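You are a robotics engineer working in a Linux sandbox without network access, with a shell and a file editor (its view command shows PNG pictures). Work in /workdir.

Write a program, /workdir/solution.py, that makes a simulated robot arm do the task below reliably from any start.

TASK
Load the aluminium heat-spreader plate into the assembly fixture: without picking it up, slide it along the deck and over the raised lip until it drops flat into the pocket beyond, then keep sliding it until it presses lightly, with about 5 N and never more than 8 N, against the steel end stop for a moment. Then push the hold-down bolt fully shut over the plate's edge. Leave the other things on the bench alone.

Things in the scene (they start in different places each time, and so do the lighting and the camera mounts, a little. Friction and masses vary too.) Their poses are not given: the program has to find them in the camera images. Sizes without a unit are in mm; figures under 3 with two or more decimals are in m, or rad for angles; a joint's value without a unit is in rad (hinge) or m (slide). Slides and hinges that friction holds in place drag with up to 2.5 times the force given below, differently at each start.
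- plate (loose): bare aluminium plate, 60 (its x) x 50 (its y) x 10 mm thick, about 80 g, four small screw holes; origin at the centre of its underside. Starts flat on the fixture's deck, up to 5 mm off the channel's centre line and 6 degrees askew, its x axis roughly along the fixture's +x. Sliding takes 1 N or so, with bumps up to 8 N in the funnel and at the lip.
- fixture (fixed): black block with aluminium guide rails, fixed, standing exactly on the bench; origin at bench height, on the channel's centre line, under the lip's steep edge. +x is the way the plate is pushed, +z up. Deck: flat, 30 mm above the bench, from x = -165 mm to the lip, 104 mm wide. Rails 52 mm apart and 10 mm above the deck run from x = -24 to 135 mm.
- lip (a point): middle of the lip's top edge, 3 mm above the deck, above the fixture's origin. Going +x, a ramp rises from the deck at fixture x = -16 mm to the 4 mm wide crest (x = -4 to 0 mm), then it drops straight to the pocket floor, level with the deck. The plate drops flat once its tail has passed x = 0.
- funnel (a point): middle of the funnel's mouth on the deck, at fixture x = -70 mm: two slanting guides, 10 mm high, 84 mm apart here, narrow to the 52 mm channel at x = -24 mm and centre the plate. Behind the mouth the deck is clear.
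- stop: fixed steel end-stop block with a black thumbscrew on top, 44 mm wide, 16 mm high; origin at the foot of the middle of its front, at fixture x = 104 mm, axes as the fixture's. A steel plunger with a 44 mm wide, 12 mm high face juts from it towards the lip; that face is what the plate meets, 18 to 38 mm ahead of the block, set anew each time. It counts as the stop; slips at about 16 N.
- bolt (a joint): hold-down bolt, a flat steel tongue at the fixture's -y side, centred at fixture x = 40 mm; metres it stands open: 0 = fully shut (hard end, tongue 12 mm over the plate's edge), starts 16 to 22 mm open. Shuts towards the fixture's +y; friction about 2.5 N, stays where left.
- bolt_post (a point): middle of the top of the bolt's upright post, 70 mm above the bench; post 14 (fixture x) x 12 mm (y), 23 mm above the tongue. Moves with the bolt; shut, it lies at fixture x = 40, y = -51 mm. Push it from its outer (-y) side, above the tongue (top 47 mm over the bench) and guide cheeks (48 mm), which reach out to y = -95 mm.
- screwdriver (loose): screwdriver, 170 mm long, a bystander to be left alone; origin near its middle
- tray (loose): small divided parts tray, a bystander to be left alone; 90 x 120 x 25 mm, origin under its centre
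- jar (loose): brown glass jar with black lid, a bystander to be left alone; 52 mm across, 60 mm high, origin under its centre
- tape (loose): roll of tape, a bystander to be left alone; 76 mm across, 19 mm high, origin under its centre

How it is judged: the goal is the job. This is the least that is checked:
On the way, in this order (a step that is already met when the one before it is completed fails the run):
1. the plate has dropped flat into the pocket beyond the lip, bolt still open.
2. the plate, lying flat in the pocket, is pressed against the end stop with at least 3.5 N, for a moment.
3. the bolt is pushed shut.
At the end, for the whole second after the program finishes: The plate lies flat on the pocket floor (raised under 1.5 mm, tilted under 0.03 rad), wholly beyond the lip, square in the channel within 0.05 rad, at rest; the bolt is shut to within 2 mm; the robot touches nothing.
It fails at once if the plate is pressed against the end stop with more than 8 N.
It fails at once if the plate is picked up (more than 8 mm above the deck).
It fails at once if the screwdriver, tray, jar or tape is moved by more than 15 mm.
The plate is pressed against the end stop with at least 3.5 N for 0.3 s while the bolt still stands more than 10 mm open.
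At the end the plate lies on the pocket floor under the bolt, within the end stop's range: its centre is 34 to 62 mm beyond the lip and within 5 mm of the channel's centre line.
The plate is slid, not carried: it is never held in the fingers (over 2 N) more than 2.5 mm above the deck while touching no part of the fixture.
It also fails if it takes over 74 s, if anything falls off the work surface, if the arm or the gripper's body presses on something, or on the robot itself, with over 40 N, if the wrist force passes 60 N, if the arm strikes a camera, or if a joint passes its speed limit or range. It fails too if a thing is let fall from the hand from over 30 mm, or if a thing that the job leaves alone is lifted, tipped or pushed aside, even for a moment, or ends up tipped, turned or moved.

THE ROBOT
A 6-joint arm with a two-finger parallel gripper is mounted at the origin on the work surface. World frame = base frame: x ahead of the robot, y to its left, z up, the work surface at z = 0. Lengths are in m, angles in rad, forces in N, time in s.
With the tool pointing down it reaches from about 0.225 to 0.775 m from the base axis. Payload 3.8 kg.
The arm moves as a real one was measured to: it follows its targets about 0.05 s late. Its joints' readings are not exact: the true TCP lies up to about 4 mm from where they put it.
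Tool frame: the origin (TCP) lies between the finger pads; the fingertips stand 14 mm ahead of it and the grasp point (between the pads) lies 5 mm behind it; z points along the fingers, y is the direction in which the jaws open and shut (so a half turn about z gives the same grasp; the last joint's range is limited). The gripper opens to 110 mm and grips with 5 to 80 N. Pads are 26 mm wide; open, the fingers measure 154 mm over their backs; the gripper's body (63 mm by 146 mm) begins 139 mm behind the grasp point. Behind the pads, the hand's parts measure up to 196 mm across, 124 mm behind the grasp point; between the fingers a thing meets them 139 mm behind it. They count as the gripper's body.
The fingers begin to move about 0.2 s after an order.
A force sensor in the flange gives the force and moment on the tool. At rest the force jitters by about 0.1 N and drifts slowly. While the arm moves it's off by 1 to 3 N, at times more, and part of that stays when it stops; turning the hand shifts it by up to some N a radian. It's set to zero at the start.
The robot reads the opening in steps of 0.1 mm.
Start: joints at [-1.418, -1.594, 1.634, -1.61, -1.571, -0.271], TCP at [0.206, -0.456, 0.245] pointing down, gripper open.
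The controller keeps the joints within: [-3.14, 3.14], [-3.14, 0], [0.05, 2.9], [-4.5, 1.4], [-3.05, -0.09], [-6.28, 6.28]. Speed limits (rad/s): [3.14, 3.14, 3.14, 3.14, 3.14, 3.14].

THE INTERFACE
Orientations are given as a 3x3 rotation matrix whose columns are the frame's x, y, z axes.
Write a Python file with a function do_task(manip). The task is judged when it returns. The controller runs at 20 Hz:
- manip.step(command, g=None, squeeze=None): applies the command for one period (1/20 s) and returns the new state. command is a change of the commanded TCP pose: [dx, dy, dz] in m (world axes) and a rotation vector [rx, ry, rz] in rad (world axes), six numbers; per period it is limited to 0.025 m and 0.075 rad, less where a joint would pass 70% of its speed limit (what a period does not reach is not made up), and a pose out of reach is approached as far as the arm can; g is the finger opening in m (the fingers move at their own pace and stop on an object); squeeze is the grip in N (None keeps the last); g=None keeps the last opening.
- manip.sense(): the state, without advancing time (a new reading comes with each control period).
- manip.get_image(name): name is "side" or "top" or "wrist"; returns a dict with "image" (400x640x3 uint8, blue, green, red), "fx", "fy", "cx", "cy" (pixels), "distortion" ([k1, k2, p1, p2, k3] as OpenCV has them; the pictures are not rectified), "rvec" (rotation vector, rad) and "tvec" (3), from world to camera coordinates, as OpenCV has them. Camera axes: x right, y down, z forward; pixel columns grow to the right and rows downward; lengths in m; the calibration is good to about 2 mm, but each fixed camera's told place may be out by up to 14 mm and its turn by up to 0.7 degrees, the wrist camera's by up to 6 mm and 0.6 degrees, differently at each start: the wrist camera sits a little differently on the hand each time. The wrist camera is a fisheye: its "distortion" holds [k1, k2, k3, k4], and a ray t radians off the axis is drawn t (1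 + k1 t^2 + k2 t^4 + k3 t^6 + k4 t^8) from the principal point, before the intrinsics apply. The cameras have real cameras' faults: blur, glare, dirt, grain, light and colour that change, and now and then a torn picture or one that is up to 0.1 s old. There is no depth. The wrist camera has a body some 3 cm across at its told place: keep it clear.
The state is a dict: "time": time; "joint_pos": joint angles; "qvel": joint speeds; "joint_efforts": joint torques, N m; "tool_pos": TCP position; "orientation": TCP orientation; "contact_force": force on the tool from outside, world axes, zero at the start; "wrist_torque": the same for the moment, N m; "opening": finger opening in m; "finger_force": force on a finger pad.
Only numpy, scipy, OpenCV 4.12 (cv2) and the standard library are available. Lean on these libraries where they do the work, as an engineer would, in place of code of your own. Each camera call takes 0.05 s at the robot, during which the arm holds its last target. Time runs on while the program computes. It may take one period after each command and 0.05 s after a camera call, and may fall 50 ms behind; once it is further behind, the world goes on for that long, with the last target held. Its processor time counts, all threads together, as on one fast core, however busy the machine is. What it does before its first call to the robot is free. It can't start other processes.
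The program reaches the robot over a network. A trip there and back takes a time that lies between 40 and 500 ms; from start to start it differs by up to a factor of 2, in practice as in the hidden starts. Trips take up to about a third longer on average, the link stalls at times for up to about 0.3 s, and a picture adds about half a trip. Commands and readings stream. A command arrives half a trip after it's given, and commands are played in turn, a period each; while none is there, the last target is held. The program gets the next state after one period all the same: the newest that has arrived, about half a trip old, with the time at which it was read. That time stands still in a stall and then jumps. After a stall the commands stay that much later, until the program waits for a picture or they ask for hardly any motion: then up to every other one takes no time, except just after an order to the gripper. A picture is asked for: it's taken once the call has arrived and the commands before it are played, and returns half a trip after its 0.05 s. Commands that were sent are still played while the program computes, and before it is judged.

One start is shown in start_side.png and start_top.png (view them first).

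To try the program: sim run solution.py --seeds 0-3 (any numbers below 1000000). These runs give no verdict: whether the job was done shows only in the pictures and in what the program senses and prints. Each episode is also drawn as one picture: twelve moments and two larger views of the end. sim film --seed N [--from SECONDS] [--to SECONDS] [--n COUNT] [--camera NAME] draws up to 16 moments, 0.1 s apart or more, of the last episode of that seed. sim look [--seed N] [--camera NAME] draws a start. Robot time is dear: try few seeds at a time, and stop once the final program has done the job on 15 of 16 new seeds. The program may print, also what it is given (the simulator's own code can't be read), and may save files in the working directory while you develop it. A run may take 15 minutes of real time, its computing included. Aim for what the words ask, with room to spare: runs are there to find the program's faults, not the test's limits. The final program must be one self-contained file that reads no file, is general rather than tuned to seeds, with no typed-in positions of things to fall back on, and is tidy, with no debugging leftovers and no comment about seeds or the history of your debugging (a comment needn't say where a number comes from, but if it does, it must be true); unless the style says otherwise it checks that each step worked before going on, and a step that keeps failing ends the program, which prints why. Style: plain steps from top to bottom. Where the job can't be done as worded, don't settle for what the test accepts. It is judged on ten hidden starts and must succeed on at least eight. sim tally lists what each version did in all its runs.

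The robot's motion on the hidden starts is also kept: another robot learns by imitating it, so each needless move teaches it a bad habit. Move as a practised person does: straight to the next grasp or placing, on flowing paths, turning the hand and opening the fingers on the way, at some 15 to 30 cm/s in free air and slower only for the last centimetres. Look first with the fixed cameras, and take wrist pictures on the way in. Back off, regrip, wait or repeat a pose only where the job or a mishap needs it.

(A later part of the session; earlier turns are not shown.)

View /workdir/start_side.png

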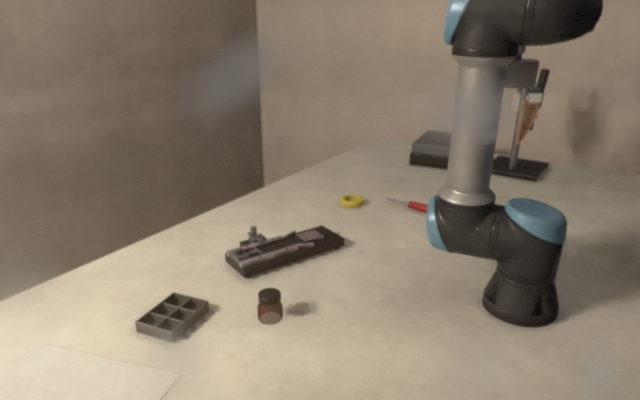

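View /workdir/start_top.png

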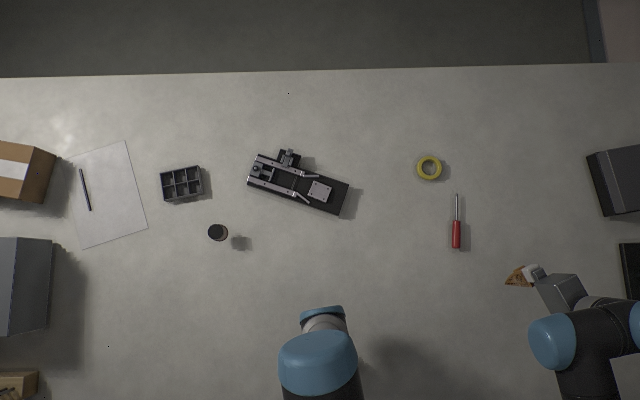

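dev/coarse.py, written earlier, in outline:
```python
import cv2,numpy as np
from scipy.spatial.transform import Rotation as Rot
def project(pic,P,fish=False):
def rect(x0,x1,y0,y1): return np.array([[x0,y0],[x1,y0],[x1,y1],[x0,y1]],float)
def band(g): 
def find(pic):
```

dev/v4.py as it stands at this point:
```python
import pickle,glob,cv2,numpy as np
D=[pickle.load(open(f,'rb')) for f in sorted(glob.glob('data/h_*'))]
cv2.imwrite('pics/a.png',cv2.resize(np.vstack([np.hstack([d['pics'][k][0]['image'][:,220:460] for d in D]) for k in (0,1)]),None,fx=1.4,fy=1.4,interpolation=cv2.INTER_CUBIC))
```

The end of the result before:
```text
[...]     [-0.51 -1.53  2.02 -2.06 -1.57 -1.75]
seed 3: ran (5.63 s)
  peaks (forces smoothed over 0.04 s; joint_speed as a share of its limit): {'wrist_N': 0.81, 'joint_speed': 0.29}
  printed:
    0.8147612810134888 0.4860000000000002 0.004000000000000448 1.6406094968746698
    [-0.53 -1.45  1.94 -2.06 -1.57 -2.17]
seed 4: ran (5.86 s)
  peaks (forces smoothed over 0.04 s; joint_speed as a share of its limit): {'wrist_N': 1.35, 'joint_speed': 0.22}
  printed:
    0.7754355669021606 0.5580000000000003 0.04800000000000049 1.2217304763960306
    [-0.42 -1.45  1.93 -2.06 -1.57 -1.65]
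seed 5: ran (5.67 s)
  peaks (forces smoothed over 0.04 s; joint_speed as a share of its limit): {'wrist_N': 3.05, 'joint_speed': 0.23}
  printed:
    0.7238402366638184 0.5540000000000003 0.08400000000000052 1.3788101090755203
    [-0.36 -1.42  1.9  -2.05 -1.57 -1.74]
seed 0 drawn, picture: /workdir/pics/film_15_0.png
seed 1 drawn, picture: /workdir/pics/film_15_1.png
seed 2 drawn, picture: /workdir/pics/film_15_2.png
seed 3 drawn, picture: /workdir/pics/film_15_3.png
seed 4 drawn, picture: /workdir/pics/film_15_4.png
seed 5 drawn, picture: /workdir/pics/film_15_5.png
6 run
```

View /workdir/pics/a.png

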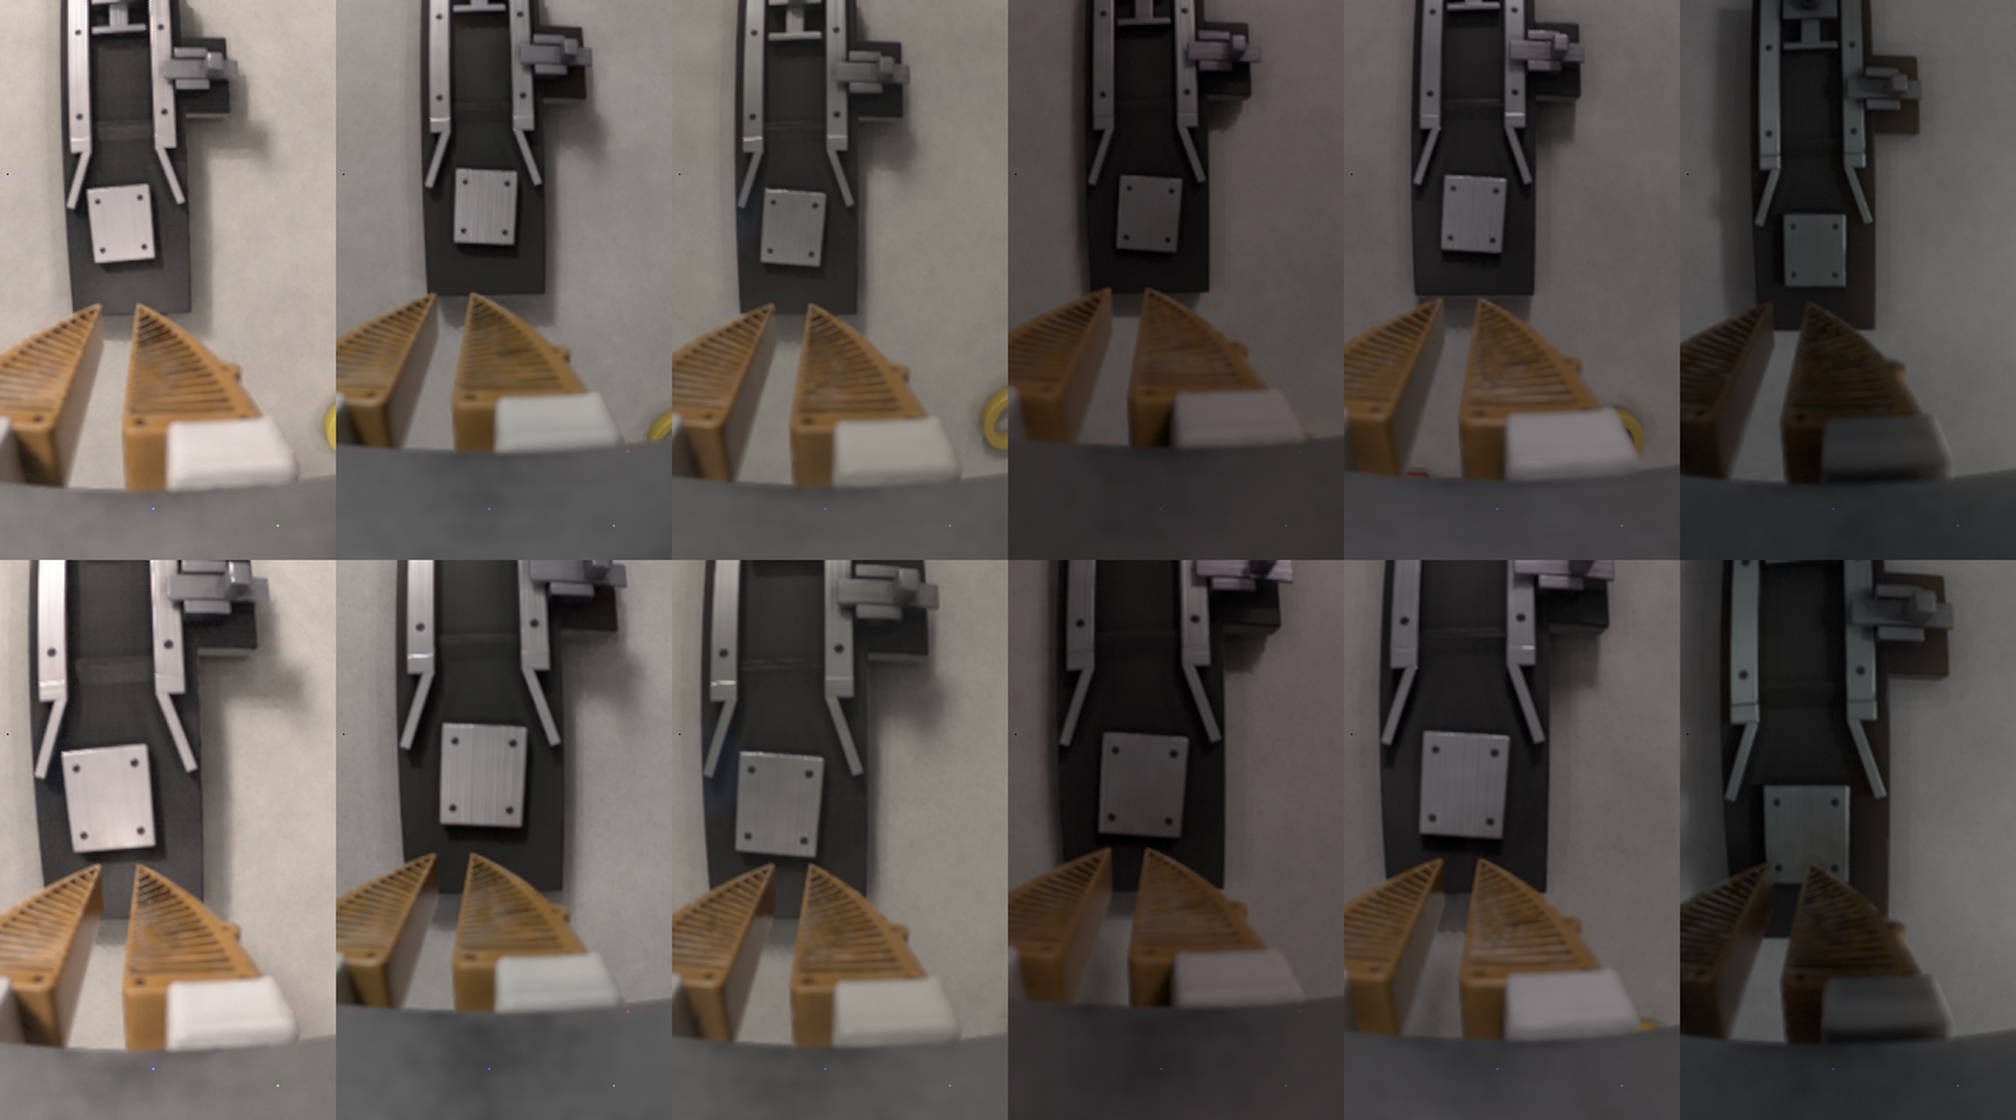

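```bash
cd /workdir; cat > dev/v5.py <<'E'
import pickle,glob,cv2,numpy as np,sys
sys.path.insert(0,'dev');from coarse import *
D=[pickle.load(open(f,'rb')) for f in sorted(glob.glob('data/h_*'))]
out=[];o2=[]
for d in D:
    pic,s=d['pics'][0]
    Y,Z=np.meshgrid(np.arange(60,-60,-.25),np.arange(35,-115,-.25))
    P=np.stack([np.full_like(Y,-13),Y,Z],-1)/1000@np.array(s['orientation']).T+s['tool_pos']
    uv=project(pic,P,True).astype('f4')
    im=cv2.remap(pic['image'],uv[...,0],uv[...,1],cv2.INTER_CUBIC).astype('f4')
    c=(im[...,2]-im[...,0])/(im[...,2]+im[...,0]+10)
    o2.append(cv2.cvtColor((c*400+40).clip(0,255).astype('u1'),cv2.COLOR_GRAY2BGR))
    im=(im*230/np.percentile(im,99)).clip(0,255).astype('u1')
    for g in range(-50,60,10): cv2.line(im,((60-g)*4,0),((60-g)*4,600),(255,0,0))
    for g in range(-100,35,20): cv2.line(im,(0,(35-g)*4),(480,(35-g)*4),(255,0,0));cv2.putText(im,str(g),(0,(35-g)*4),0,.5,(0,0,255))
    out.append(im)
cv2.imwrite('pics/a.png',np.vstack([np.hstack(out[:4]),np.hstack(out[4:]+[o2[3],o2[5]])]))
E
python3 dev/v5.py
```

View /workdir/pics/a.png

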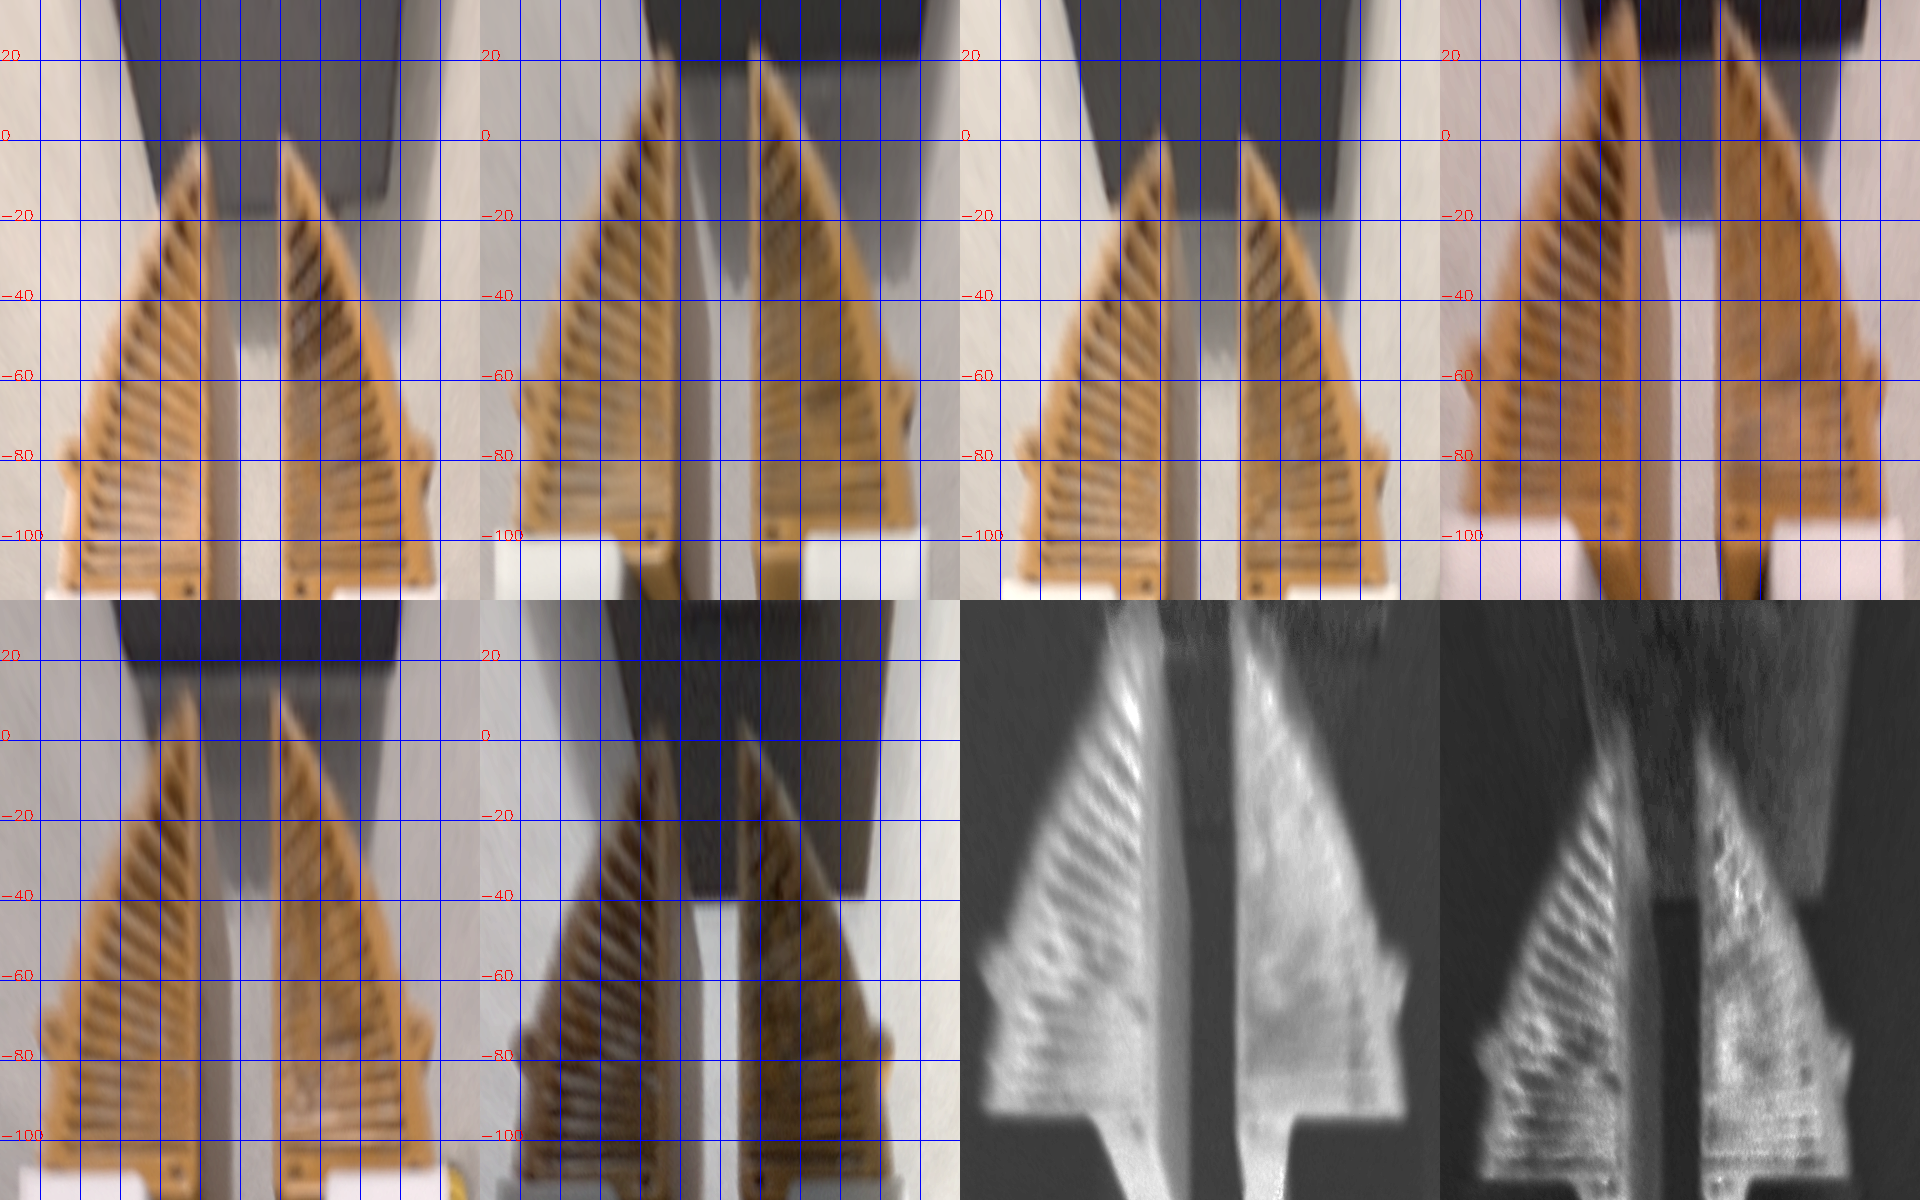

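```bash
cd /workdir; cat > dev/vis.py <<'E'
import cv2
import numpy as np
from scipy.optimize import least_squares
from scipy.spatial.transform import Rotation

# ---- Shapes, in mm in the fixture's frame unless said otherwise ----
DECK_Z, RAIL_Z = 30.0, 40.0
PLATE_HALF = 30.0
PLUNGER_RANGE, PLUNGER_HEAD, PLUNGER_Z = (66.0, 86.0), 6.0, 42.0
TIP_AHEAD, PAD_HALF = 14.0, 13.0
# A finger's side view: (tool z, thickness).
FINGER = np.array([[8, 3.2], [0, 6.5], [-20, 15], [-40, 22], [-60, 27.5], [-85, 33.5], [-98, 35.5]])
FINGER_ROOT_Z = -103.0


def box(x0, x1, y0, y1):
    return np.array([[x0, y0], [x1, y0], [x1, y1], [x0, y1]], float)


GUIDE = np.array([[-70, 42], [-24, 26], [-22, 31.7], [-68, 47.7]])
# The fixture from above, as (outline, grey level), for finding it roughly.
SKETCH = [(box(-165, 135, -52, 52), 30), (box(6, 74, -88, -52), 30),
          (box(-24, 135, 26, 42), 150), (box(-24, 135, -42, -26), 150),
          (GUIDE, 150), (GUIDE * [1, -1], 150), (box(104, 134, -22, 22), 100),
          (box(23, 57, -90, -32), 100), (box(-128, -68, -25, 25), 150)]


def edge(a, b, z, spacing=4.0):
    """Samples (point, direction to the brighter side) of an edge that is brighter on its left."""
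    a, b = np.array([*a, z], float), np.array([*b, z], float)
    length = np.linalg.norm(b - a)
    left = np.cross([0, 0, 1], b - a) / length
    return np.array([[p, left] for p in np.linspace(a, b, int(length / spacing) + 2)])


def hole(x, y, radius, z):
    """Samples of the rim of a dark screw hole."""
    rim = [np.array([np.cos(a), np.sin(a), 0]) for a in np.arange(8) * np.pi / 4]
    return np.array([[[x, y, z] + radius * n, n] for n in rim])


def mirrored(*samples):
    """The samples together with their mirror images in y."""
    samples = np.concatenate(samples)
    return np.concatenate([samples, samples * [1, -1, 1]])


def finger_edges(opening):
    """The fingers' outline in the tool's frame, as the wrist camera sees it."""
    back = [edge((z1, opening / 2 + t1), (z0, opening / 2 + t0), 0)
            for (z1, t1), (z0, t0) in zip(FINGER[:-1], FINGER[1:]) if z1 != -60]
    root = edge((FINGER_ROOT_Z, opening / 2 + 32), (FINGER_ROOT_Z, opening / 2 + 17), 0, 2)
    pad = edge((5, -opening / 2), (-98, -opening / 2), 0)
    samples = np.concatenate([mirrored(*back, root), pad])[..., ::-1]
    samples[:, 0, 0] = -PAD_HALF
    return samples


FIXTURE_EDGES = np.concatenate([
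    mirrored(edge((130, 42), (62, 42), RAIL_Z), edge((18, 42), (-20, 42), RAIL_Z),
             edge((-20, 26), (26, 26), RAIL_Z), edge((-24, 40), (-24, 35), RAIL_Z, 2),
             edge((-67, 41), (-28, 27.4), RAIL_Z), edge((-30, 34.5), (-62, 45.6), RAIL_Z),
             edge((-135, 52), (-80, 52), DECK_Z), edge((-50, 52), (0, 52), DECK_Z),
             hole(5, 34, 2.5, RAIL_Z), hole(80, 34, 2.5, RAIL_Z))])
PLATE_HOLES = mirrored(hole(20, 17, 2.2, RAIL_Z), hole(-20, 17, 2.2, RAIL_Z))
PLATE_EDGES = np.concatenate([
    mirrored(edge((26, 25), (-26, 25), RAIL_Z), edge((30, 2), (30, 21), RAIL_Z),
             edge((-30, 21), (-30, 2), RAIL_Z)), PLATE_HOLES])


def place(points, x, y, yaw, z=0.0):
    """Points given in a frame that stands at (x, y, z), turned by yaw, in that frame's parent."""
    c, s = np.cos(yaw), np.sin(yaw)
    return np.asarray(points, float) @ np.array([[c, s, 0], [-s, c, 0], [0, 0, 1]]) + [x, y, z]


class Picture:
    """A camera picture with its calibration; world points are in mm."""

    def __init__(self, shot, fisheye):
        self.fisheye = fisheye
        self.matrix = np.array([[shot["fx"], 0, shot["cx"]], [0, shot["fy"], shot["cy"]], [0, 0, 1]])
        self.distortion = np.array(shot["distortion"], float)
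        self.rotation = Rotation.from_rotvec(shot["rvec"]).as_matrix()
        self.shift = 1000 * np.array(shot["tvec"])
        image = cv2.GaussianBlur(shot["image"].astype(np.float32), (0, 0), 0.7)
        self.grey = image.mean(axis=2)
        blue, red = image[..., 0], image[..., 2]
        self.orange = (red - blue) / (red + blue + 10)

    def pixels(self, points, mount=np.zeros(6)):
        """Where world points are drawn if the camera is out by mount (shift, rotation vector)."""
        rays = (points.reshape(-1, 3) @ self.rotation.T + self.shift - mount[:3]) @ cv2.Rodrigues(mount[3:])[0]
        project = cv2.fisheye.projectPoints if self.fisheye else cv2.projectPoints
        pixels = project(rays[None], np.zeros(3), np.zeros(3), self.matrix, self.distortion)[0]
        return pixels.reshape(*points.shape[:-1], 2)


def sample(image, pixels):
    pixels = pixels.astype(np.float32)
    return cv2.remap(image, pixels[..., 0], pixels[..., 1], cv2.INTER_CUBIC, borderMode=cv2.BORDER_REPLICATE)
E
cat > dev/fit.py <<'E'
from vis import *
import vis
def band_pass(image):
    image = image.astype(np.float32)
    return cv2.GaussianBlur(image, (0, 0), 0.8) - cv2.GaussianBlur(image, (0, 0), 5)

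def match(picture, sketch, frame, xs, ys, yaws, mount=np.zeros(6)):
    cell = xs[1]-xs[0]
    half = int(max(np.abs(o).max() for o,_ in sketch)/cell)+5
    pad=lambda v:v[0]+cell*np.arange(-half,len(v)+half)
    X,Y=np.meshgrid(pad(xs),pad(ys))
    view=band_pass(sample(picture.grey,picture.pixels(place(np.dstack([X,Y,np.full_like(X,RAIL_Z)]),*frame),mount)))
    best=[]
    for yaw in yaws:
        t=np.full((2*half+1,)*2,sketch_bg(sketch),np.uint8)
        for o,level in sketch:
            c=place(np.c_[o,np.zeros(len(o))],0,0,yaw)[:,:2]/cell+half
            cv2.fillPoly(t,[np.int32(np.round(c*16))],level,cv2.LINE_AA,4)
        _,m,_,(i,j)=cv2.minMaxLoc(cv2.matchTemplate(view,band_pass(t),cv2.TM_CCOEFF_NORMED))
        best.append((m,xs[i],ys[j],yaw))
    return max(best)
def sketch_bg(s): return 130 if len(s)>2 else 30

def find_edges(image, ends, reach):
    at=ends[:,0]; tang=ends[:,2]-at
    n=tang[:,::-1]*[1,-1]; n/=np.linalg.norm(n,axis=1,keepdims=True)
    n*=np.sign(np.sum(n*(ends[:,1]-at),1))[:,None]
    offs=np.arange(-reach,reach+.01,.125)
    q=at[:,None]+offs[:,None]*n[:,None]
    slope=sample(image,q+.75*n[:,None])-sample(image,q-.75*n[:,None])
    k=slope.argmax(1); st=slope.max(1)
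    inside=np.all((at>3)&(at<np.array(image.shape[::-1])-4),1)
    w=np.clip(st/np.percentile(st[inside],40),0,1)*inside*(k>0)*(k<len(offs)-1)
    return q[np.arange(len(k)),k],n,w
E
cat > dev/cal.py <<'E'
import sys;sys.path.insert(0,'dev')
from fit import *
import pickle,glob,time
def triple(s,plane): # point, point+normal, point+tangent
    return np.stack([s[:,0],s[:,0]+.3*s[:,1],s[:,0]+.3*np.cross(plane,s[:,1])],1)
SIG=np.r_[[3.]*3,[.005]*3,30,30,.2,2.5,10,10,.2]
def world(part,pts,v,s):
    if part=='finger': return pts@np.array(s['orientation']).T+1000*np.array(s['tool_pos'])
    if part=='plate': pts=place(pts,*v[10:13])
    return place(pts,*v[6:10])
def fit(pic,s,v,parts,reaches,prior):
    for r in reaches:
        obs={k:find_edges(pic.orange if k=='finger' else pic.grey,pic.pixels(world(k,p,v,s),v[:6]),r) for k,p in parts.items()}
        def miss(v): return {k:np.sum((pic.pixels(world(k,p[:,0],v,s),v[:6])-obs[k][0])*obs[k][1],1) for k,p in parts.items()}
        def res(v):
            m=miss(v);return np.concatenate([m[k]*obs[k][2] for k in m]+[.5*(v-prior)/SIG])
        v=least_squares(res,v,x_scale=SIG,loss='soft_l1',f_scale=max(.5,r/8),ftol=1e-3).x
    return v,obs,miss(v)
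def run(d,k,prev=None):
    shot,s=d['pics'][k];pic=Picture(shot,True);x,y,a=d['fix']
    v=np.r_[np.zeros(6),x*1e3,y*1e3,a,0,-98,0,0];prior=v.copy()
    parts={'finger':triple(vis.finger_edges(s['opening']*1e3),[1,0,0])}
    v,_,_=fit(pic,s,v,parts,(16,6),prior)
    g=np.arange(-36,37,3.)
    m,dx,dy,da=match(pic,SKETCH,v[6:9],g,g,np.radians([-3,-1.5,0,1.5,3]),v[:6])
    v[6:8]=place([dx,dy,0],*v[6:9])[:2];v[8]+=da
    parts['fixture']=triple(FIXTURE_EDGES,[0,0,1])
    v,_,_=fit(pic,s,v,parts,(4,),prior)
    m2,*v[10:13]=match(pic,[(box(-30,30,-25,25),150)],v[6:10],np.arange(-125,-70,1.5),np.arange(-9,10,1.5),np.radians([-6,-3,0,3,6]),v[:6])
    parts['plate']=triple(PLATE_EDGES,[0,0,1])
    v,obs,miss=fit(pic,s,v,parts,(3,2,2),prior)
    return v,obs,miss,m,m2,pic,parts
if __name__=='__main__':
  np.set_printoptions(precision=2,suppress=True,linewidth=200)
  D=[pickle.load(open(f,'rb')) for f in sorted(glob.glob('data/h_*'))]
  ims=[[],[]];M={}
  for d in D:
    for k in (0,1):
        t=time.time();v,obs,miss,m,m2,pic,parts=run(d,k);t=time.time()-t
        u=v.copy();u[[3,4,5,8,12]]*=57.3
        print(k,u,'%.2f %.2f t%.2f'%(m,m2,t),{k:round(float(np.median(abs(miss[k][obs[k][2]>.3]))),2) for k in miss})
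        im=cv2.resize((d['pics'][k][0]['image'][:330,220:460]*(230/np.percentile(pic.grey,99))).clip(0,255).astype('u1'),None,fx=2.5,fy=2.5,interpolation=cv2.INTER_CUBIC)
        for p in parts:
            M.setdefault(p,[]).append(np.where(obs[p][2]>.3,miss[p],np.nan))
            for q in pic.pixels(world(p,parts[p][:,0],v,d['pics'][k][1]),v[:6]): cv2.circle(im,tuple(np.int32(((q-[220,0])*2.5+.75)*16)),14,(0,0,255),-1,16,4)
        ims[k].append(im)
  cv2.imwrite('pics/a.png',np.vstack([np.hstack(ims[0][:3]),np.hstack(ims[0][3:])]))
  for p in M:
    print(p);mm=np.nanmedian(M[p],0);sd=np.nanstd(M[p],0)
    for q,a,b in list(zip(parts[p][:,0],mm,sd))[::2 if p=='finger' else 3]: print('  ',q,'%.2f %.2f'%(a,b))
E
python3 dev/cal.py 2>&1 | grep -v Warn
```

View /workdir/pics/a.png

```text
  print(p);mm=np.nanmedian(M[p],0);sd=np.nanstd(M[p],0)
  var = nanvar(a, axis=axis, dtype=dtype, out=out, ddof=ddof,
0 [ -1.04  -1.43  10.75  -0.21   0.32   0.74 539.37   7.9   67.6   -9.03 -84.2    4.32   2.48] 0.57 0.79 t0.10 {'finger': 0.67, 'fixture': 0.26, 'plate': 0.18}
1 [  -1.43   -0.56   11.9     0.03    0.56    0.68  550.4    35.89   67.89  -11.77 -114.23    4.47    2.39] 0.53 0.77 t0.09 {'finger': 0.79, 'fixture': 0.39, 'plate': 0.25}
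0 [ -0.06   4.35   3.49   0.2    0.66   0.34 572.58  41.71  71.2   -7.48 -87.35  -0.93  -3.81] 0.57 0.83 t0.10 {'finger': 0.43, 'fixture': 0.25, 'plate': 0.25}
1 [  0.76   2.32   1.22  -0.43   0.57   0.31 574.97  51.86  74.32  -5.2  -98.18   4.44  -7.03] 0.60 0.65 t0.08 {'finger': 0.48, 'fixture': 0.72, 'plate': 0.29}
0 [  1.51  -1.74   8.79  -0.28  -0.47   0.29 502.07  11.62  70.85 -10.39 -87.41   2.52  -5.19] 0.57 0.86 t0.09 {'finger': 0.57, 'fixture': 0.22, 'plate': 0.26}
1 [  0.95  -1.7    9.35  -0.35  -0.13   0.24 505.45  19.05  73.35  -9.52 -95.48   6.69  -7.53] 0.53 0.62 t0.08 {'finger': 0.77, 'fixture': 0.5, 'plate': 0.31}
0 [ -2.63   7.     6.61   0.4    0.89  -0.46 559.55  81.87  80.68  -6.79 -94.87  -1.14  -5.32] 0.63 0.82 t0.07 {'finger': 0.55, 'fixture': 0.28, 'plate': 0.22}
1 [ -3.18   3.59   2.74  -0.68   1.39  -0.63 558.69  80.62  80.9   -4.93 -95.09  -1.02  -5.2 ] 0.52 0.79 t0.08 {'finger': 0.39, 'fixture': 0.41, 'plate': 0.22}
0 [  1.22   3.23  13.88   0.31  -0.1    0.62 486.08   4.72  93.31 -11.01 -94.66  -0.72  -3.92] 0.58 0.84 t0.08 {'finger': 0.66, 'fixture': 0.24, 'plate': 0.29}
1 [  1.65   1.53  12.95  -0.39  -0.2    0.62 486.15   3.33  93.18 -10.9  -94.69  -0.74  -3.83] 0.52 0.82 t0.08 {'finger': 0.87, 'fixture': 0.27, 'plate': 0.32}
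0 [  2.35  -0.17   6.49   0.51   0.98   0.16 531.27 102.17 110.97  -6.53 -91.8   -0.64  -1.09] 0.61 0.83 t0.08 {'finger': 0.48, 'fixture': 0.26, 'plate': 0.14}
1 [  2.27  -2.42   4.76  -0.24   1.29  -0.01 530.74 100.54 111.17  -5.8  -91.9   -0.6   -1.2 ] 0.54 0.72 t0.08 {'finger': 0.62, 'fixture': 0.42, 'plate': 0.25}
finger
   [-13.    13.21   8.  ] -0.65 0.68
   [-13.    15.41   2.67] -0.36 0.88
   [-13.    16.51   0.  ] -0.13 0.76
   [-13.    19.34  -6.67] 0.02 0.90
   [-13.    22.18 -13.33] -0.16 1.24
   [-13.    25.01 -20.  ] -0.29 0.90
   [-13.    26.18 -23.33] -1.20 0.91
   [-13.    28.51 -30.  ] -0.92 0.66
   [-13.    30.84 -36.67] -0.98 0.64
   [-13.    32.01 -40.  ] -0.20 0.74
   [-13.    33.84 -46.67] 0.08 0.71
   [-13.    35.68 -53.33] 0.21 0.78
   [-13.    37.51 -60.  ] 0.39 0.69
   [-13.    44.01 -88.25] -1.08 0.52
   [-13.    45.01 -94.75] -1.25 0.31
   [ -13.     42.01 -103.  ] -0.57 0.21
   [ -13.     38.26 -103.  ] -0.49 0.39
   [ -13.     34.51 -103.  ] -0.24 0.35
   [ -13.     30.76 -103.  ] 0.07 0.36
   [ -13.     27.01 -103.  ] -0.20 0.31
   [-13.   -14.31   5.33] -0.53 0.73
   [-13.   -16.51   0.  ] -0.02 0.81
   [-13.   -17.93  -3.33] 0.25 0.55
   [-13.   -20.76 -10.  ] -0.17 0.80
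   [-13.   -23.59 -16.67] -0.54 0.90
   [-13.   -25.01 -20.  ] 0.10 0.74
   [-13.   -27.34 -26.67] 0.31 0.68
   [-13.   -29.68 -33.33] 0.85 0.93
   [-13.   -32.01 -40.  ] 1.78 0.83
   [-13.   -32.93 -43.33] 0.97 0.36
   [-13.   -34.76 -50.  ] 1.34 0.27
   [-13.   -36.59 -56.67] 1.39 0.45
   [-13.   -43.51 -85.  ] 1.18 0.83
   [-13.   -44.51 -91.5 ] 0.94 0.23
   [-13.   -45.51 -98.  ] 0.83 0.89
   [ -13.    -40.13 -103.  ] 0.72 0.46
   [ -13.    -36.38 -103.  ] 0.50 0.30
   [ -13.    -32.63 -103.  ] 0.19 0.39
   [ -13.    -28.88 -103.  ] 0.18 0.40
   [-13.   -10.01   5.  ] 0.74 0.95
   [-13.   -10.01  -2.92] 0.54 1.08
   [-13.   -10.01 -10.85] 0.47 0.99
   [-13.   -10.01 -18.77] 0.83 0.94
   [-13.   -10.01 -26.69] 0.53 0.56
   [-13.   -10.01 -34.62] 0.73 0.66
   [-13.   -10.01 -42.54] 0.53 0.62
   [-13.   -10.01 -50.46] 0.44 0.49
   [-13.   -10.01 -58.38] 0.18 0.70
   [-13.   -10.01 -66.31] 0.29 0.60
   [-13.   -10.01 -74.23] 0.41 0.39
   [-13.   -10.01 -82.15] 0.00 0.47
   [-13.   -10.01 -90.08] -0.09 0.51
   [-13.   -10.01 -98.  ] 0.16 0.46
fixture
   [130.  42.  40.] nan nan
   [118.67  42.    40.  ] -0.01 0.00
   [107.33  42.    40.  ] 0.12 0.15
   [96. 42. 40.] 0.11 0.21
   [84.67 42.   40.  ] 0.12 0.19
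   [73.33 42.   40.  ] 0.11 0.21
   [62. 42. 40.] 0.11 0.15
   [10.4 42.  40. ] 0.17 0.33
   [-1. 42. 40.] 0.21 0.18
   [-12.4  42.   40. ] 0.43 0.20
   [-20.  26.  40.] 0.38 0.70
   [-8.5 26.  40. ] 0.32 0.47
   [ 3. 26. 40.] 0.19 0.38
   [14.5 26.  40. ] 0.38 0.31
   [26. 26. 40.] 0.34 0.50
   [-24.    36.67  40.  ] 0.27 0.26
   [-63.45  39.76  40.  ] 0.27 0.39
   [-52.82  36.05  40.  ] 0.20 0.41
   [-42.18  32.35  40.  ] 0.38 0.63
   [-31.55  28.64  40.  ] 0.38 0.35
   [-33.56  35.73  40.  ] 0.50 0.66
   [-44.22  39.43  40.  ] 0.24 0.27
   [-54.89  43.13  40.  ] 0.50 0.29
   [-135.   52.   30.] 0.27 0.27
   [-123.21   52.     30.  ] 0.27 0.22
   [-111.43   52.     30.  ] 0.32 0.16
   [-99.64  52.    30.  ] 0.15 0.20
   [-87.86  52.    30.  ] 0.25 0.21
   [-50.  52.  30.] 0.39 0.63
   [-38.46  52.    30.  ] 0.39 0.72
   [-26.92  52.    30.  ] 0.63 0.54
   [-15.38  52.    30.  ] 0.56 0.39
   [-3.85 52.   30.  ] 0.62 0.39
   [ 6.77 35.77 40.  ] -0.09 0.19
   [ 2.5 34.  40. ] 0.20 0.29
   [ 6.77 32.23 40.  ] 0.14 0.18
   [80.  36.5 40. ] -0.08 0.37
   [78.23 32.23 40.  ] 0.30 0.14
   [130. -42.  40.] nan nan
   [118.67 -42.    40.  ] 0.14 0.00
   [107.33 -42.    40.  ] -0.11 0.00
   [ 96. -42.  40.] 0.09 0.22
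   [ 84.67 -42.    40.  ] 0.18 0.28
   [ 73.33 -42.    40.  ] 0.01 0.25
   [ 62. -42.  40.] -0.04 0.29
   [ 10.4 -42.   40. ] -0.02 0.37
   [ -1. -42.  40.] 0.01 0.33
   [-12.4 -42.   40. ] -0.01 0.53
   [-20. -26.  40.] 0.43 0.27
   [ -8.5 -26.   40. ] 0.21 0.41
   [  3. -26.  40.] 0.20 0.33
   [ 14.5 -26.   40. ] -0.10 0.32
   [ 26. -26.  40.] -0.21 0.48
   [-24.   -36.67  40.  ] 0.39 0.51
   [-63.45 -39.76  40.  ] 0.36 0.17
   [-52.82 -36.05  40.  ] 0.19 0.45
   [-42.18 -32.35  40.  ] 0.36 0.13
   [-31.55 -28.64  40.  ] 0.52 0.19
   [-33.56 -35.73  40.  ] 0.39 0.21
   [-44.22 -39.43  40.  ] 0.33 0.19
   [-54.89 -43.13  40.  ] 0.14 0.28
   [-135.  -52.   30.] 0.11 0.29
   [-123.21  -52.     30.  ] 0.14 0.26
   [-111.43  -52.     30.  ] 0.12 0.28
   [-99.64 -52.    30.  ] 0.18 0.60
   [-87.86 -52.    30.  ] 0.18 0.18
   [-50. -52.  30.] 0.30 0.84
   [-38.46 -52.    30.  ] 0.25 0.31
   [-26.92 -52.    30.  ] 0.24 0.35
   [-15.38 -52.    30.  ] 0.61 0.59
   [ -3.85 -52.    30.  ] 1.00 0.36
   [  6.77 -35.77  40.  ] -0.23 0.16
   [  2.5 -34.   40. ] 0.30 1.04
   [  6.77 -32.23  40.  ] -0.01 0.23
   [ 80.  -36.5  40. ] 0.05 0.30
   [ 78.23 -32.23  40.  ] 0.36 0.17
plate
   [26. 25. 40.] -0.07 0.23
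   [14.86 25.   40.  ] 0.10 0.17
   [ 3.71 25.   40.  ] -0.12 0.28
   [-7.43 25.   40.  ] -0.18 0.25
   [-18.57  25.    40.  ] -0.38 0.21
   [30.  2. 40.] 0.55 0.28
   [30.  13.4 40. ] 0.51 0.24
   [-30.  21.  40.] 0.01 0.37
   [-30.    9.6  40. ] 0.05 0.23
   [ 26. -25.  40.] -0.23 0.34
   [ 14.86 -25.    40.  ] -0.05 0.28
   [  3.71 -25.    40.  ] -0.19 0.36
   [ -7.43 -25.    40.  ] -0.13 0.26
   [-18.57 -25.    40.  ] -0.23 0.31
   [30. -2. 40.] 0.21 0.23
   [ 30.  -13.4  40. ] 0.27 0.23
   [-30. -21.  40.] 0.32 0.34
   [-30.   -9.6  40. ] 0.06 0.25
   [22.2 17.  40. ] 0.55 0.26
   [18.44 18.56 40.  ] 0.12 0.10
   [20.  14.8 40. ] 0.47 0.35
   [-18.44  18.56  40.  ] 0.38 0.22
   [-22.2  17.   40. ] -0.25 0.30
   [-18.44  15.44  40.  ] 0.49 0.12
   [ 20.  -19.2  40. ] 0.08 0.24
   [ 18.44 -15.44  40.  ] 0.03 0.14
   [-17.8 -17.   40. ] 0.49 0.21
   [-21.56 -18.56  40.  ] -0.18 0.15
   [-20.  -14.8  40. ] 0.07 0.21
```

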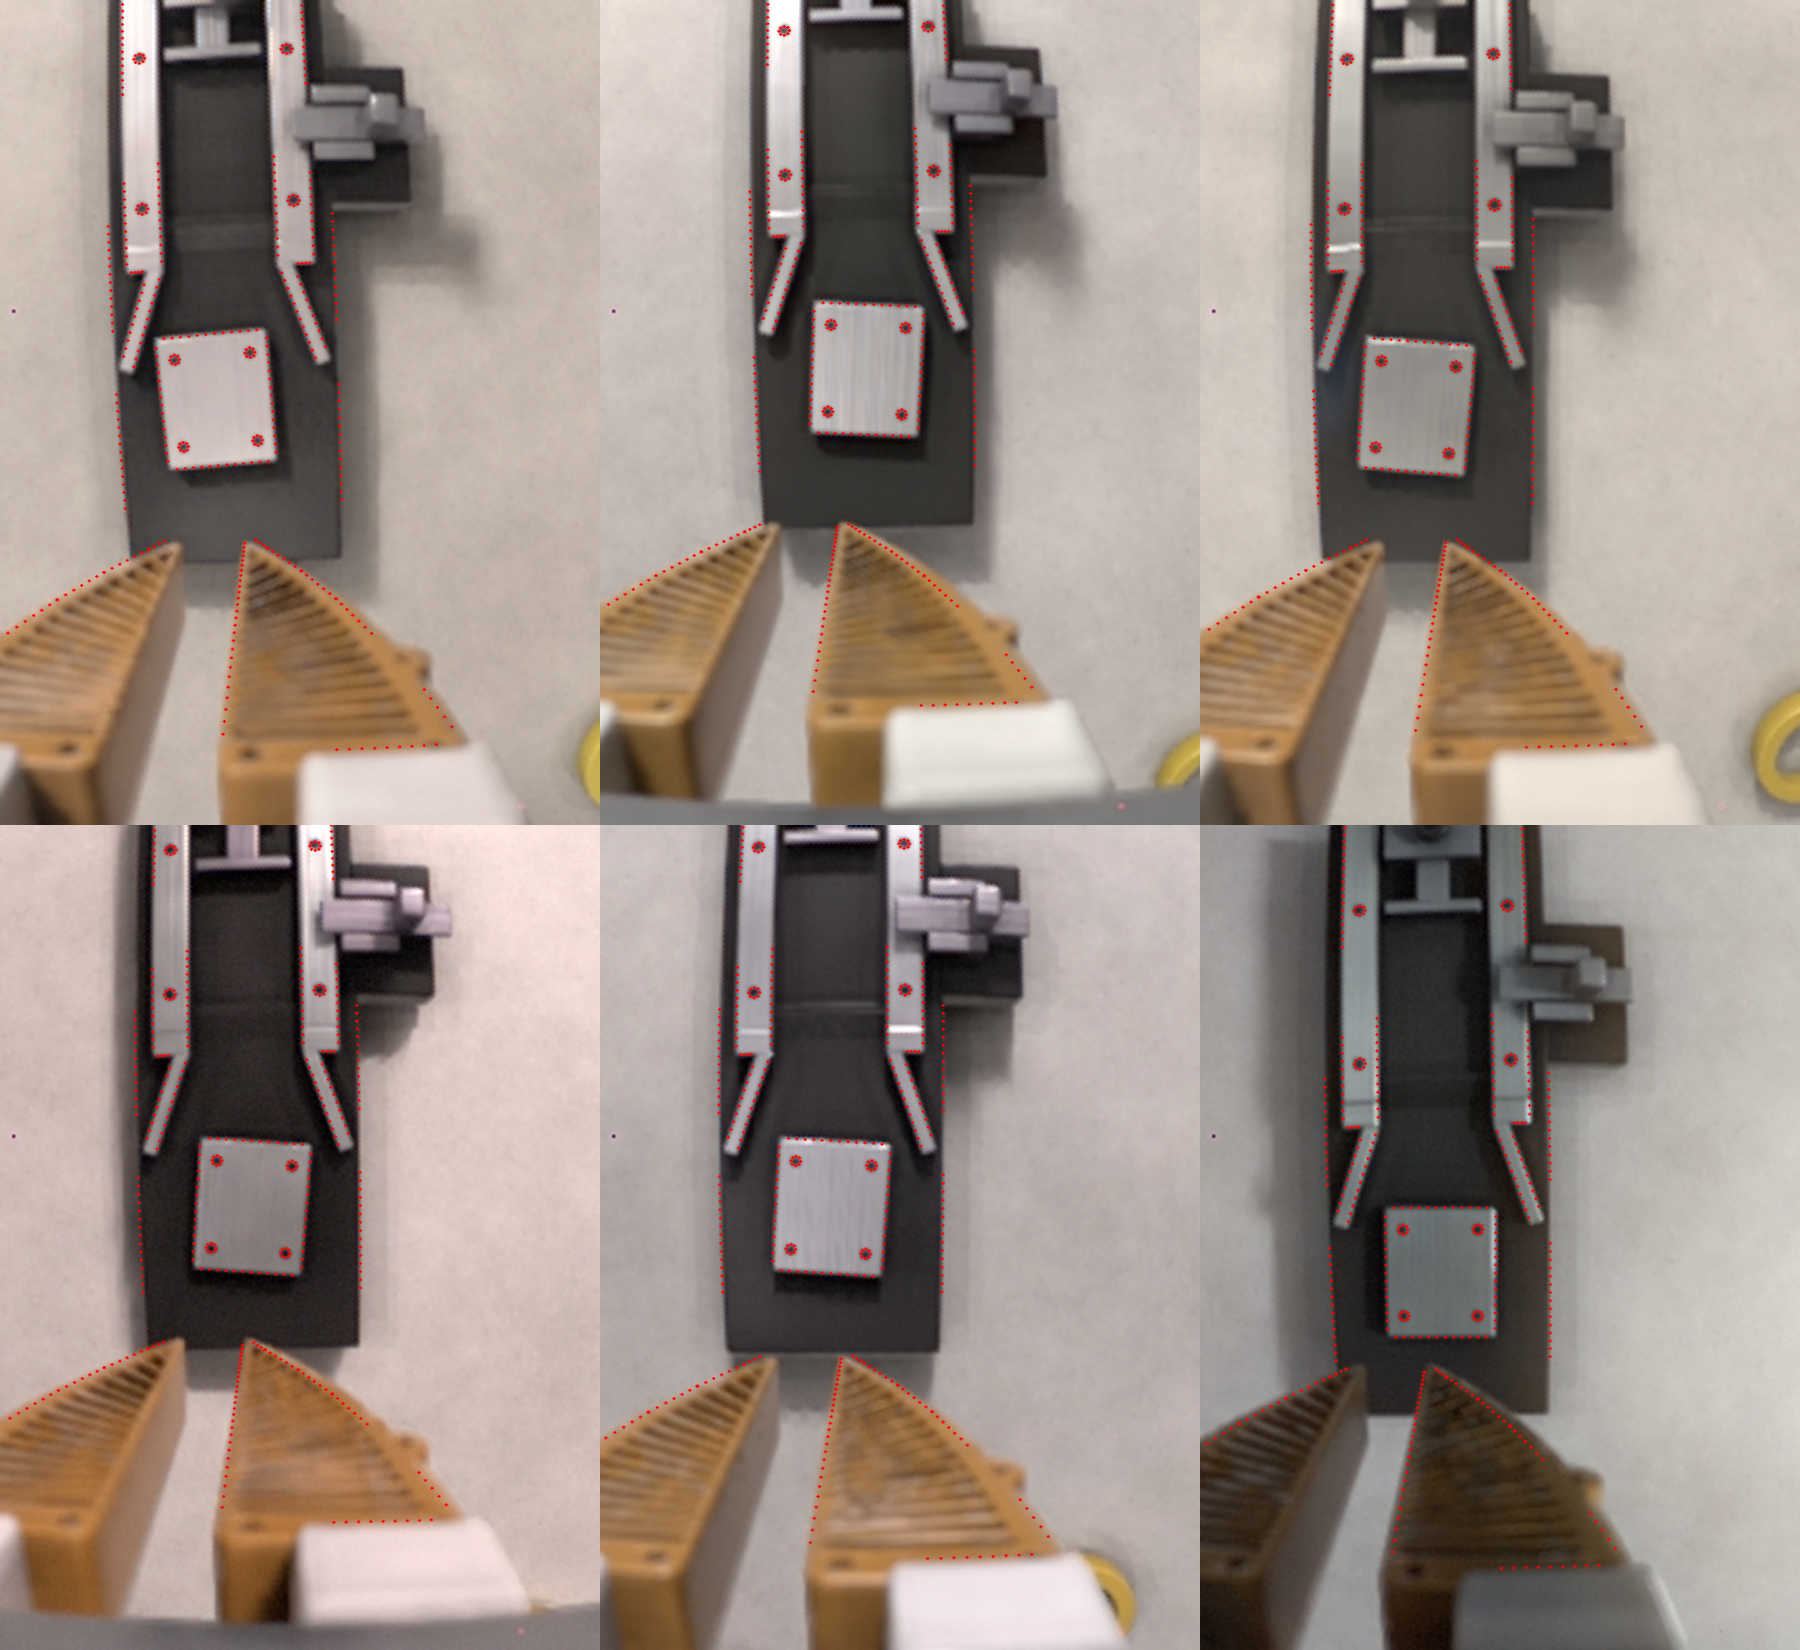

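```bash
cd /workdir; cat > solution.py <<'E'
"""Slide the plate over the lip into the pocket, press it against the stop, shut the bolt.

The hand points down with its fingers a little apart and its camera ahead of them. The two
fingertips push the plate's tail; the back of one finger pushes the bolt's post.
Lengths are in mm, and in the fixture's frame unless said otherwise.
"""
import cv2
import numpy as np
from scipy.interpolate import BPoly
from scipy.optimize import least_squares
from scipy.spatial.transform import Rotation

PERIOD = 0.05
X, Y, Z = np.eye(3)

DECK_Z, RAIL_Z = 30.0, 40.0
PLATE_HALF = 30.0
PLUNGER_NEAREST, PLUNGER_FARTHEST, PLUNGER_HEAD, PLUNGER_Z = 66.0, 86.0, 6.0, 42.0
POST_X, POST_SHUT_Y, BOLT_MAX_OPEN = 40.0, -57.0, 22.0  # y is that of the post's outer side

OPENING = 20.0
TIP_AHEAD, PAD_HALF = 14.0, 13.0
FINGER_BACK = [(8, 3.0), (0, 6.5), (-20, 15.0), (-40, 22.3), (-60, 28.0)]  # (tool z, thickness)


class StepFailed(Exception):
    """A step did not work; the message says why."""


def require(condition, why):
    if not condition:
        raise StepFailed(why)


def place(points, x, y, yaw, z=0.0):
    """Points given in a frame that stands at (x, y, z), turned by yaw, in that frame's parent."""
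    c, s = np.cos(yaw), np.sin(yaw)
    return np.asarray(points, float) @ np.array([[c, s, 0], [-s, c, 0], [0, 0, 1]]) + [x, y, z]


# ---------------------------------------------------------------- what things look like

def box(x0, x1, y0, y1):
    return np.array([[x0, y0], [x1, y0], [x1, y1], [x0, y1]], float)


def edge(a, b, z, spacing=4.0):
    """Samples (point, unit step to the bright side, unit step along) of an edge, bright on its left."""
    a, b = np.array([*a, z], float), np.array([*b, z], float)
    length = np.linalg.norm(b - a)
    along = (b - a) / length
    return np.array([[p, np.cross(Z, along), along] for p in np.linspace(a, b, int(length / spacing) + 2)])


def hole(x, y, radius):
    """Samples of the rim of a dark screw hole at the height of the rails."""
    outward = [place(X, 0, 0, angle) for angle in np.arange(8) * np.pi / 4]
    return np.array([[[x, y, RAIL_Z] + radius * n, n, np.cross(Z, n)] for n in outward])


def mirrored(*samples):
    """The samples together with their mirror images in y."""
    samples = np.concatenate(samples)
    return np.concatenate([samples, samples * [1, -1, 1]])


def finger_edges():
    """The outline of the fingers that the wrist camera sees, in the tool's frame."""
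    corners = [(z, OPENING / 2 + thickness) for z, thickness in FINGER_BACK]
    backs = mirrored(*[edge(a, b, -PAD_HALF) for a, b in zip(corners, corners[1:])])
    pad = edge((5, -OPENING / 2), (-60, -OPENING / 2), -PAD_HALF)
    return np.concatenate([backs, pad])[..., ::-1]


# Sketches from above for a rough match: a background grey and a list of (outline, grey).
GUIDE = np.array([[-70, 42], [-24, 26], [-22, 31.7], [-68, 47.7]])
FIXTURE_SKETCH = 130, [(box(-165, 135, -52, 52), 30), (box(6, 74, -88, -52), 30),
                       (box(-24, 135, 26, 42), 150), (box(-24, 135, -42, -26), 150),
                       (GUIDE, 150), (GUIDE * [1, -1], 150), (box(104, 134, -22, 22), 100),
                       (box(23, 57, -76, -46), 100), (box(-122, -62, -25, 25), 110)]
PLATE_SKETCH = 30, [(box(-30, 30, -25, 25), 150)]

# Edges for the fine fit.
FINGER_EDGES = finger_edges()
FIXTURE_EDGES = mirrored(
    edge((130, 42), (62, 42), RAIL_Z), edge((18, 42), (-20, 42), RAIL_Z),
    edge((-20, 26), (26, 26), RAIL_Z), edge((-24, 40), (-24, 35), RAIL_Z, 2),
    edge((-67, 41), (-28, 27.4), RAIL_Z), edge((-30, 34.5), (-62, 45.6), RAIL_Z),
    edge((-135, 52), (-80, 52), DECK_Z), edge((-50, 52), (0, 52), DECK_Z),
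    hole(5, 34, 2.5), hole(80, 34, 2.5))
PLATE_EDGES = mirrored(
    edge((26, 25), (-26, 25), RAIL_Z), edge((30, 2), (30, 21), RAIL_Z),
    edge((-30, 21), (-30, 2), RAIL_Z), hole(20, 17, 2.2), hole(-20, 17, 2.2))
E
cat > dev/cal2.py <<'E'
import sys;sys.path.insert(0,'.')
import pickle,glob,cv2,numpy as np
D=[pickle.load(open(f,'rb')) for f in sorted(glob.glob('data/h_*'))]
o=[]
for d in D:
    im=cv2.GaussianBlur(d['pics'][0][0]['image'].astype('f4'),(0,0),.7)
    b,r=im[...,0],im[...,2];k=np.median(r[::4,::4]/(b[::4,::4]+1e-3))
    c=(r-k*b)[180:320,230:440];o.append(cv2.resize((c/np.percentile(c,99)*200+40).clip(0,255).astype('u1'),None,fx=3,fy=3,interpolation=cv2.INTER_CUBIC))
cv2.imwrite('pics/a.png',np.vstack([np.hstack(o[:3]),np.hstack(o[3:])]))
E
python3 dev/cal2.py
```

View /workdir/pics/a.png

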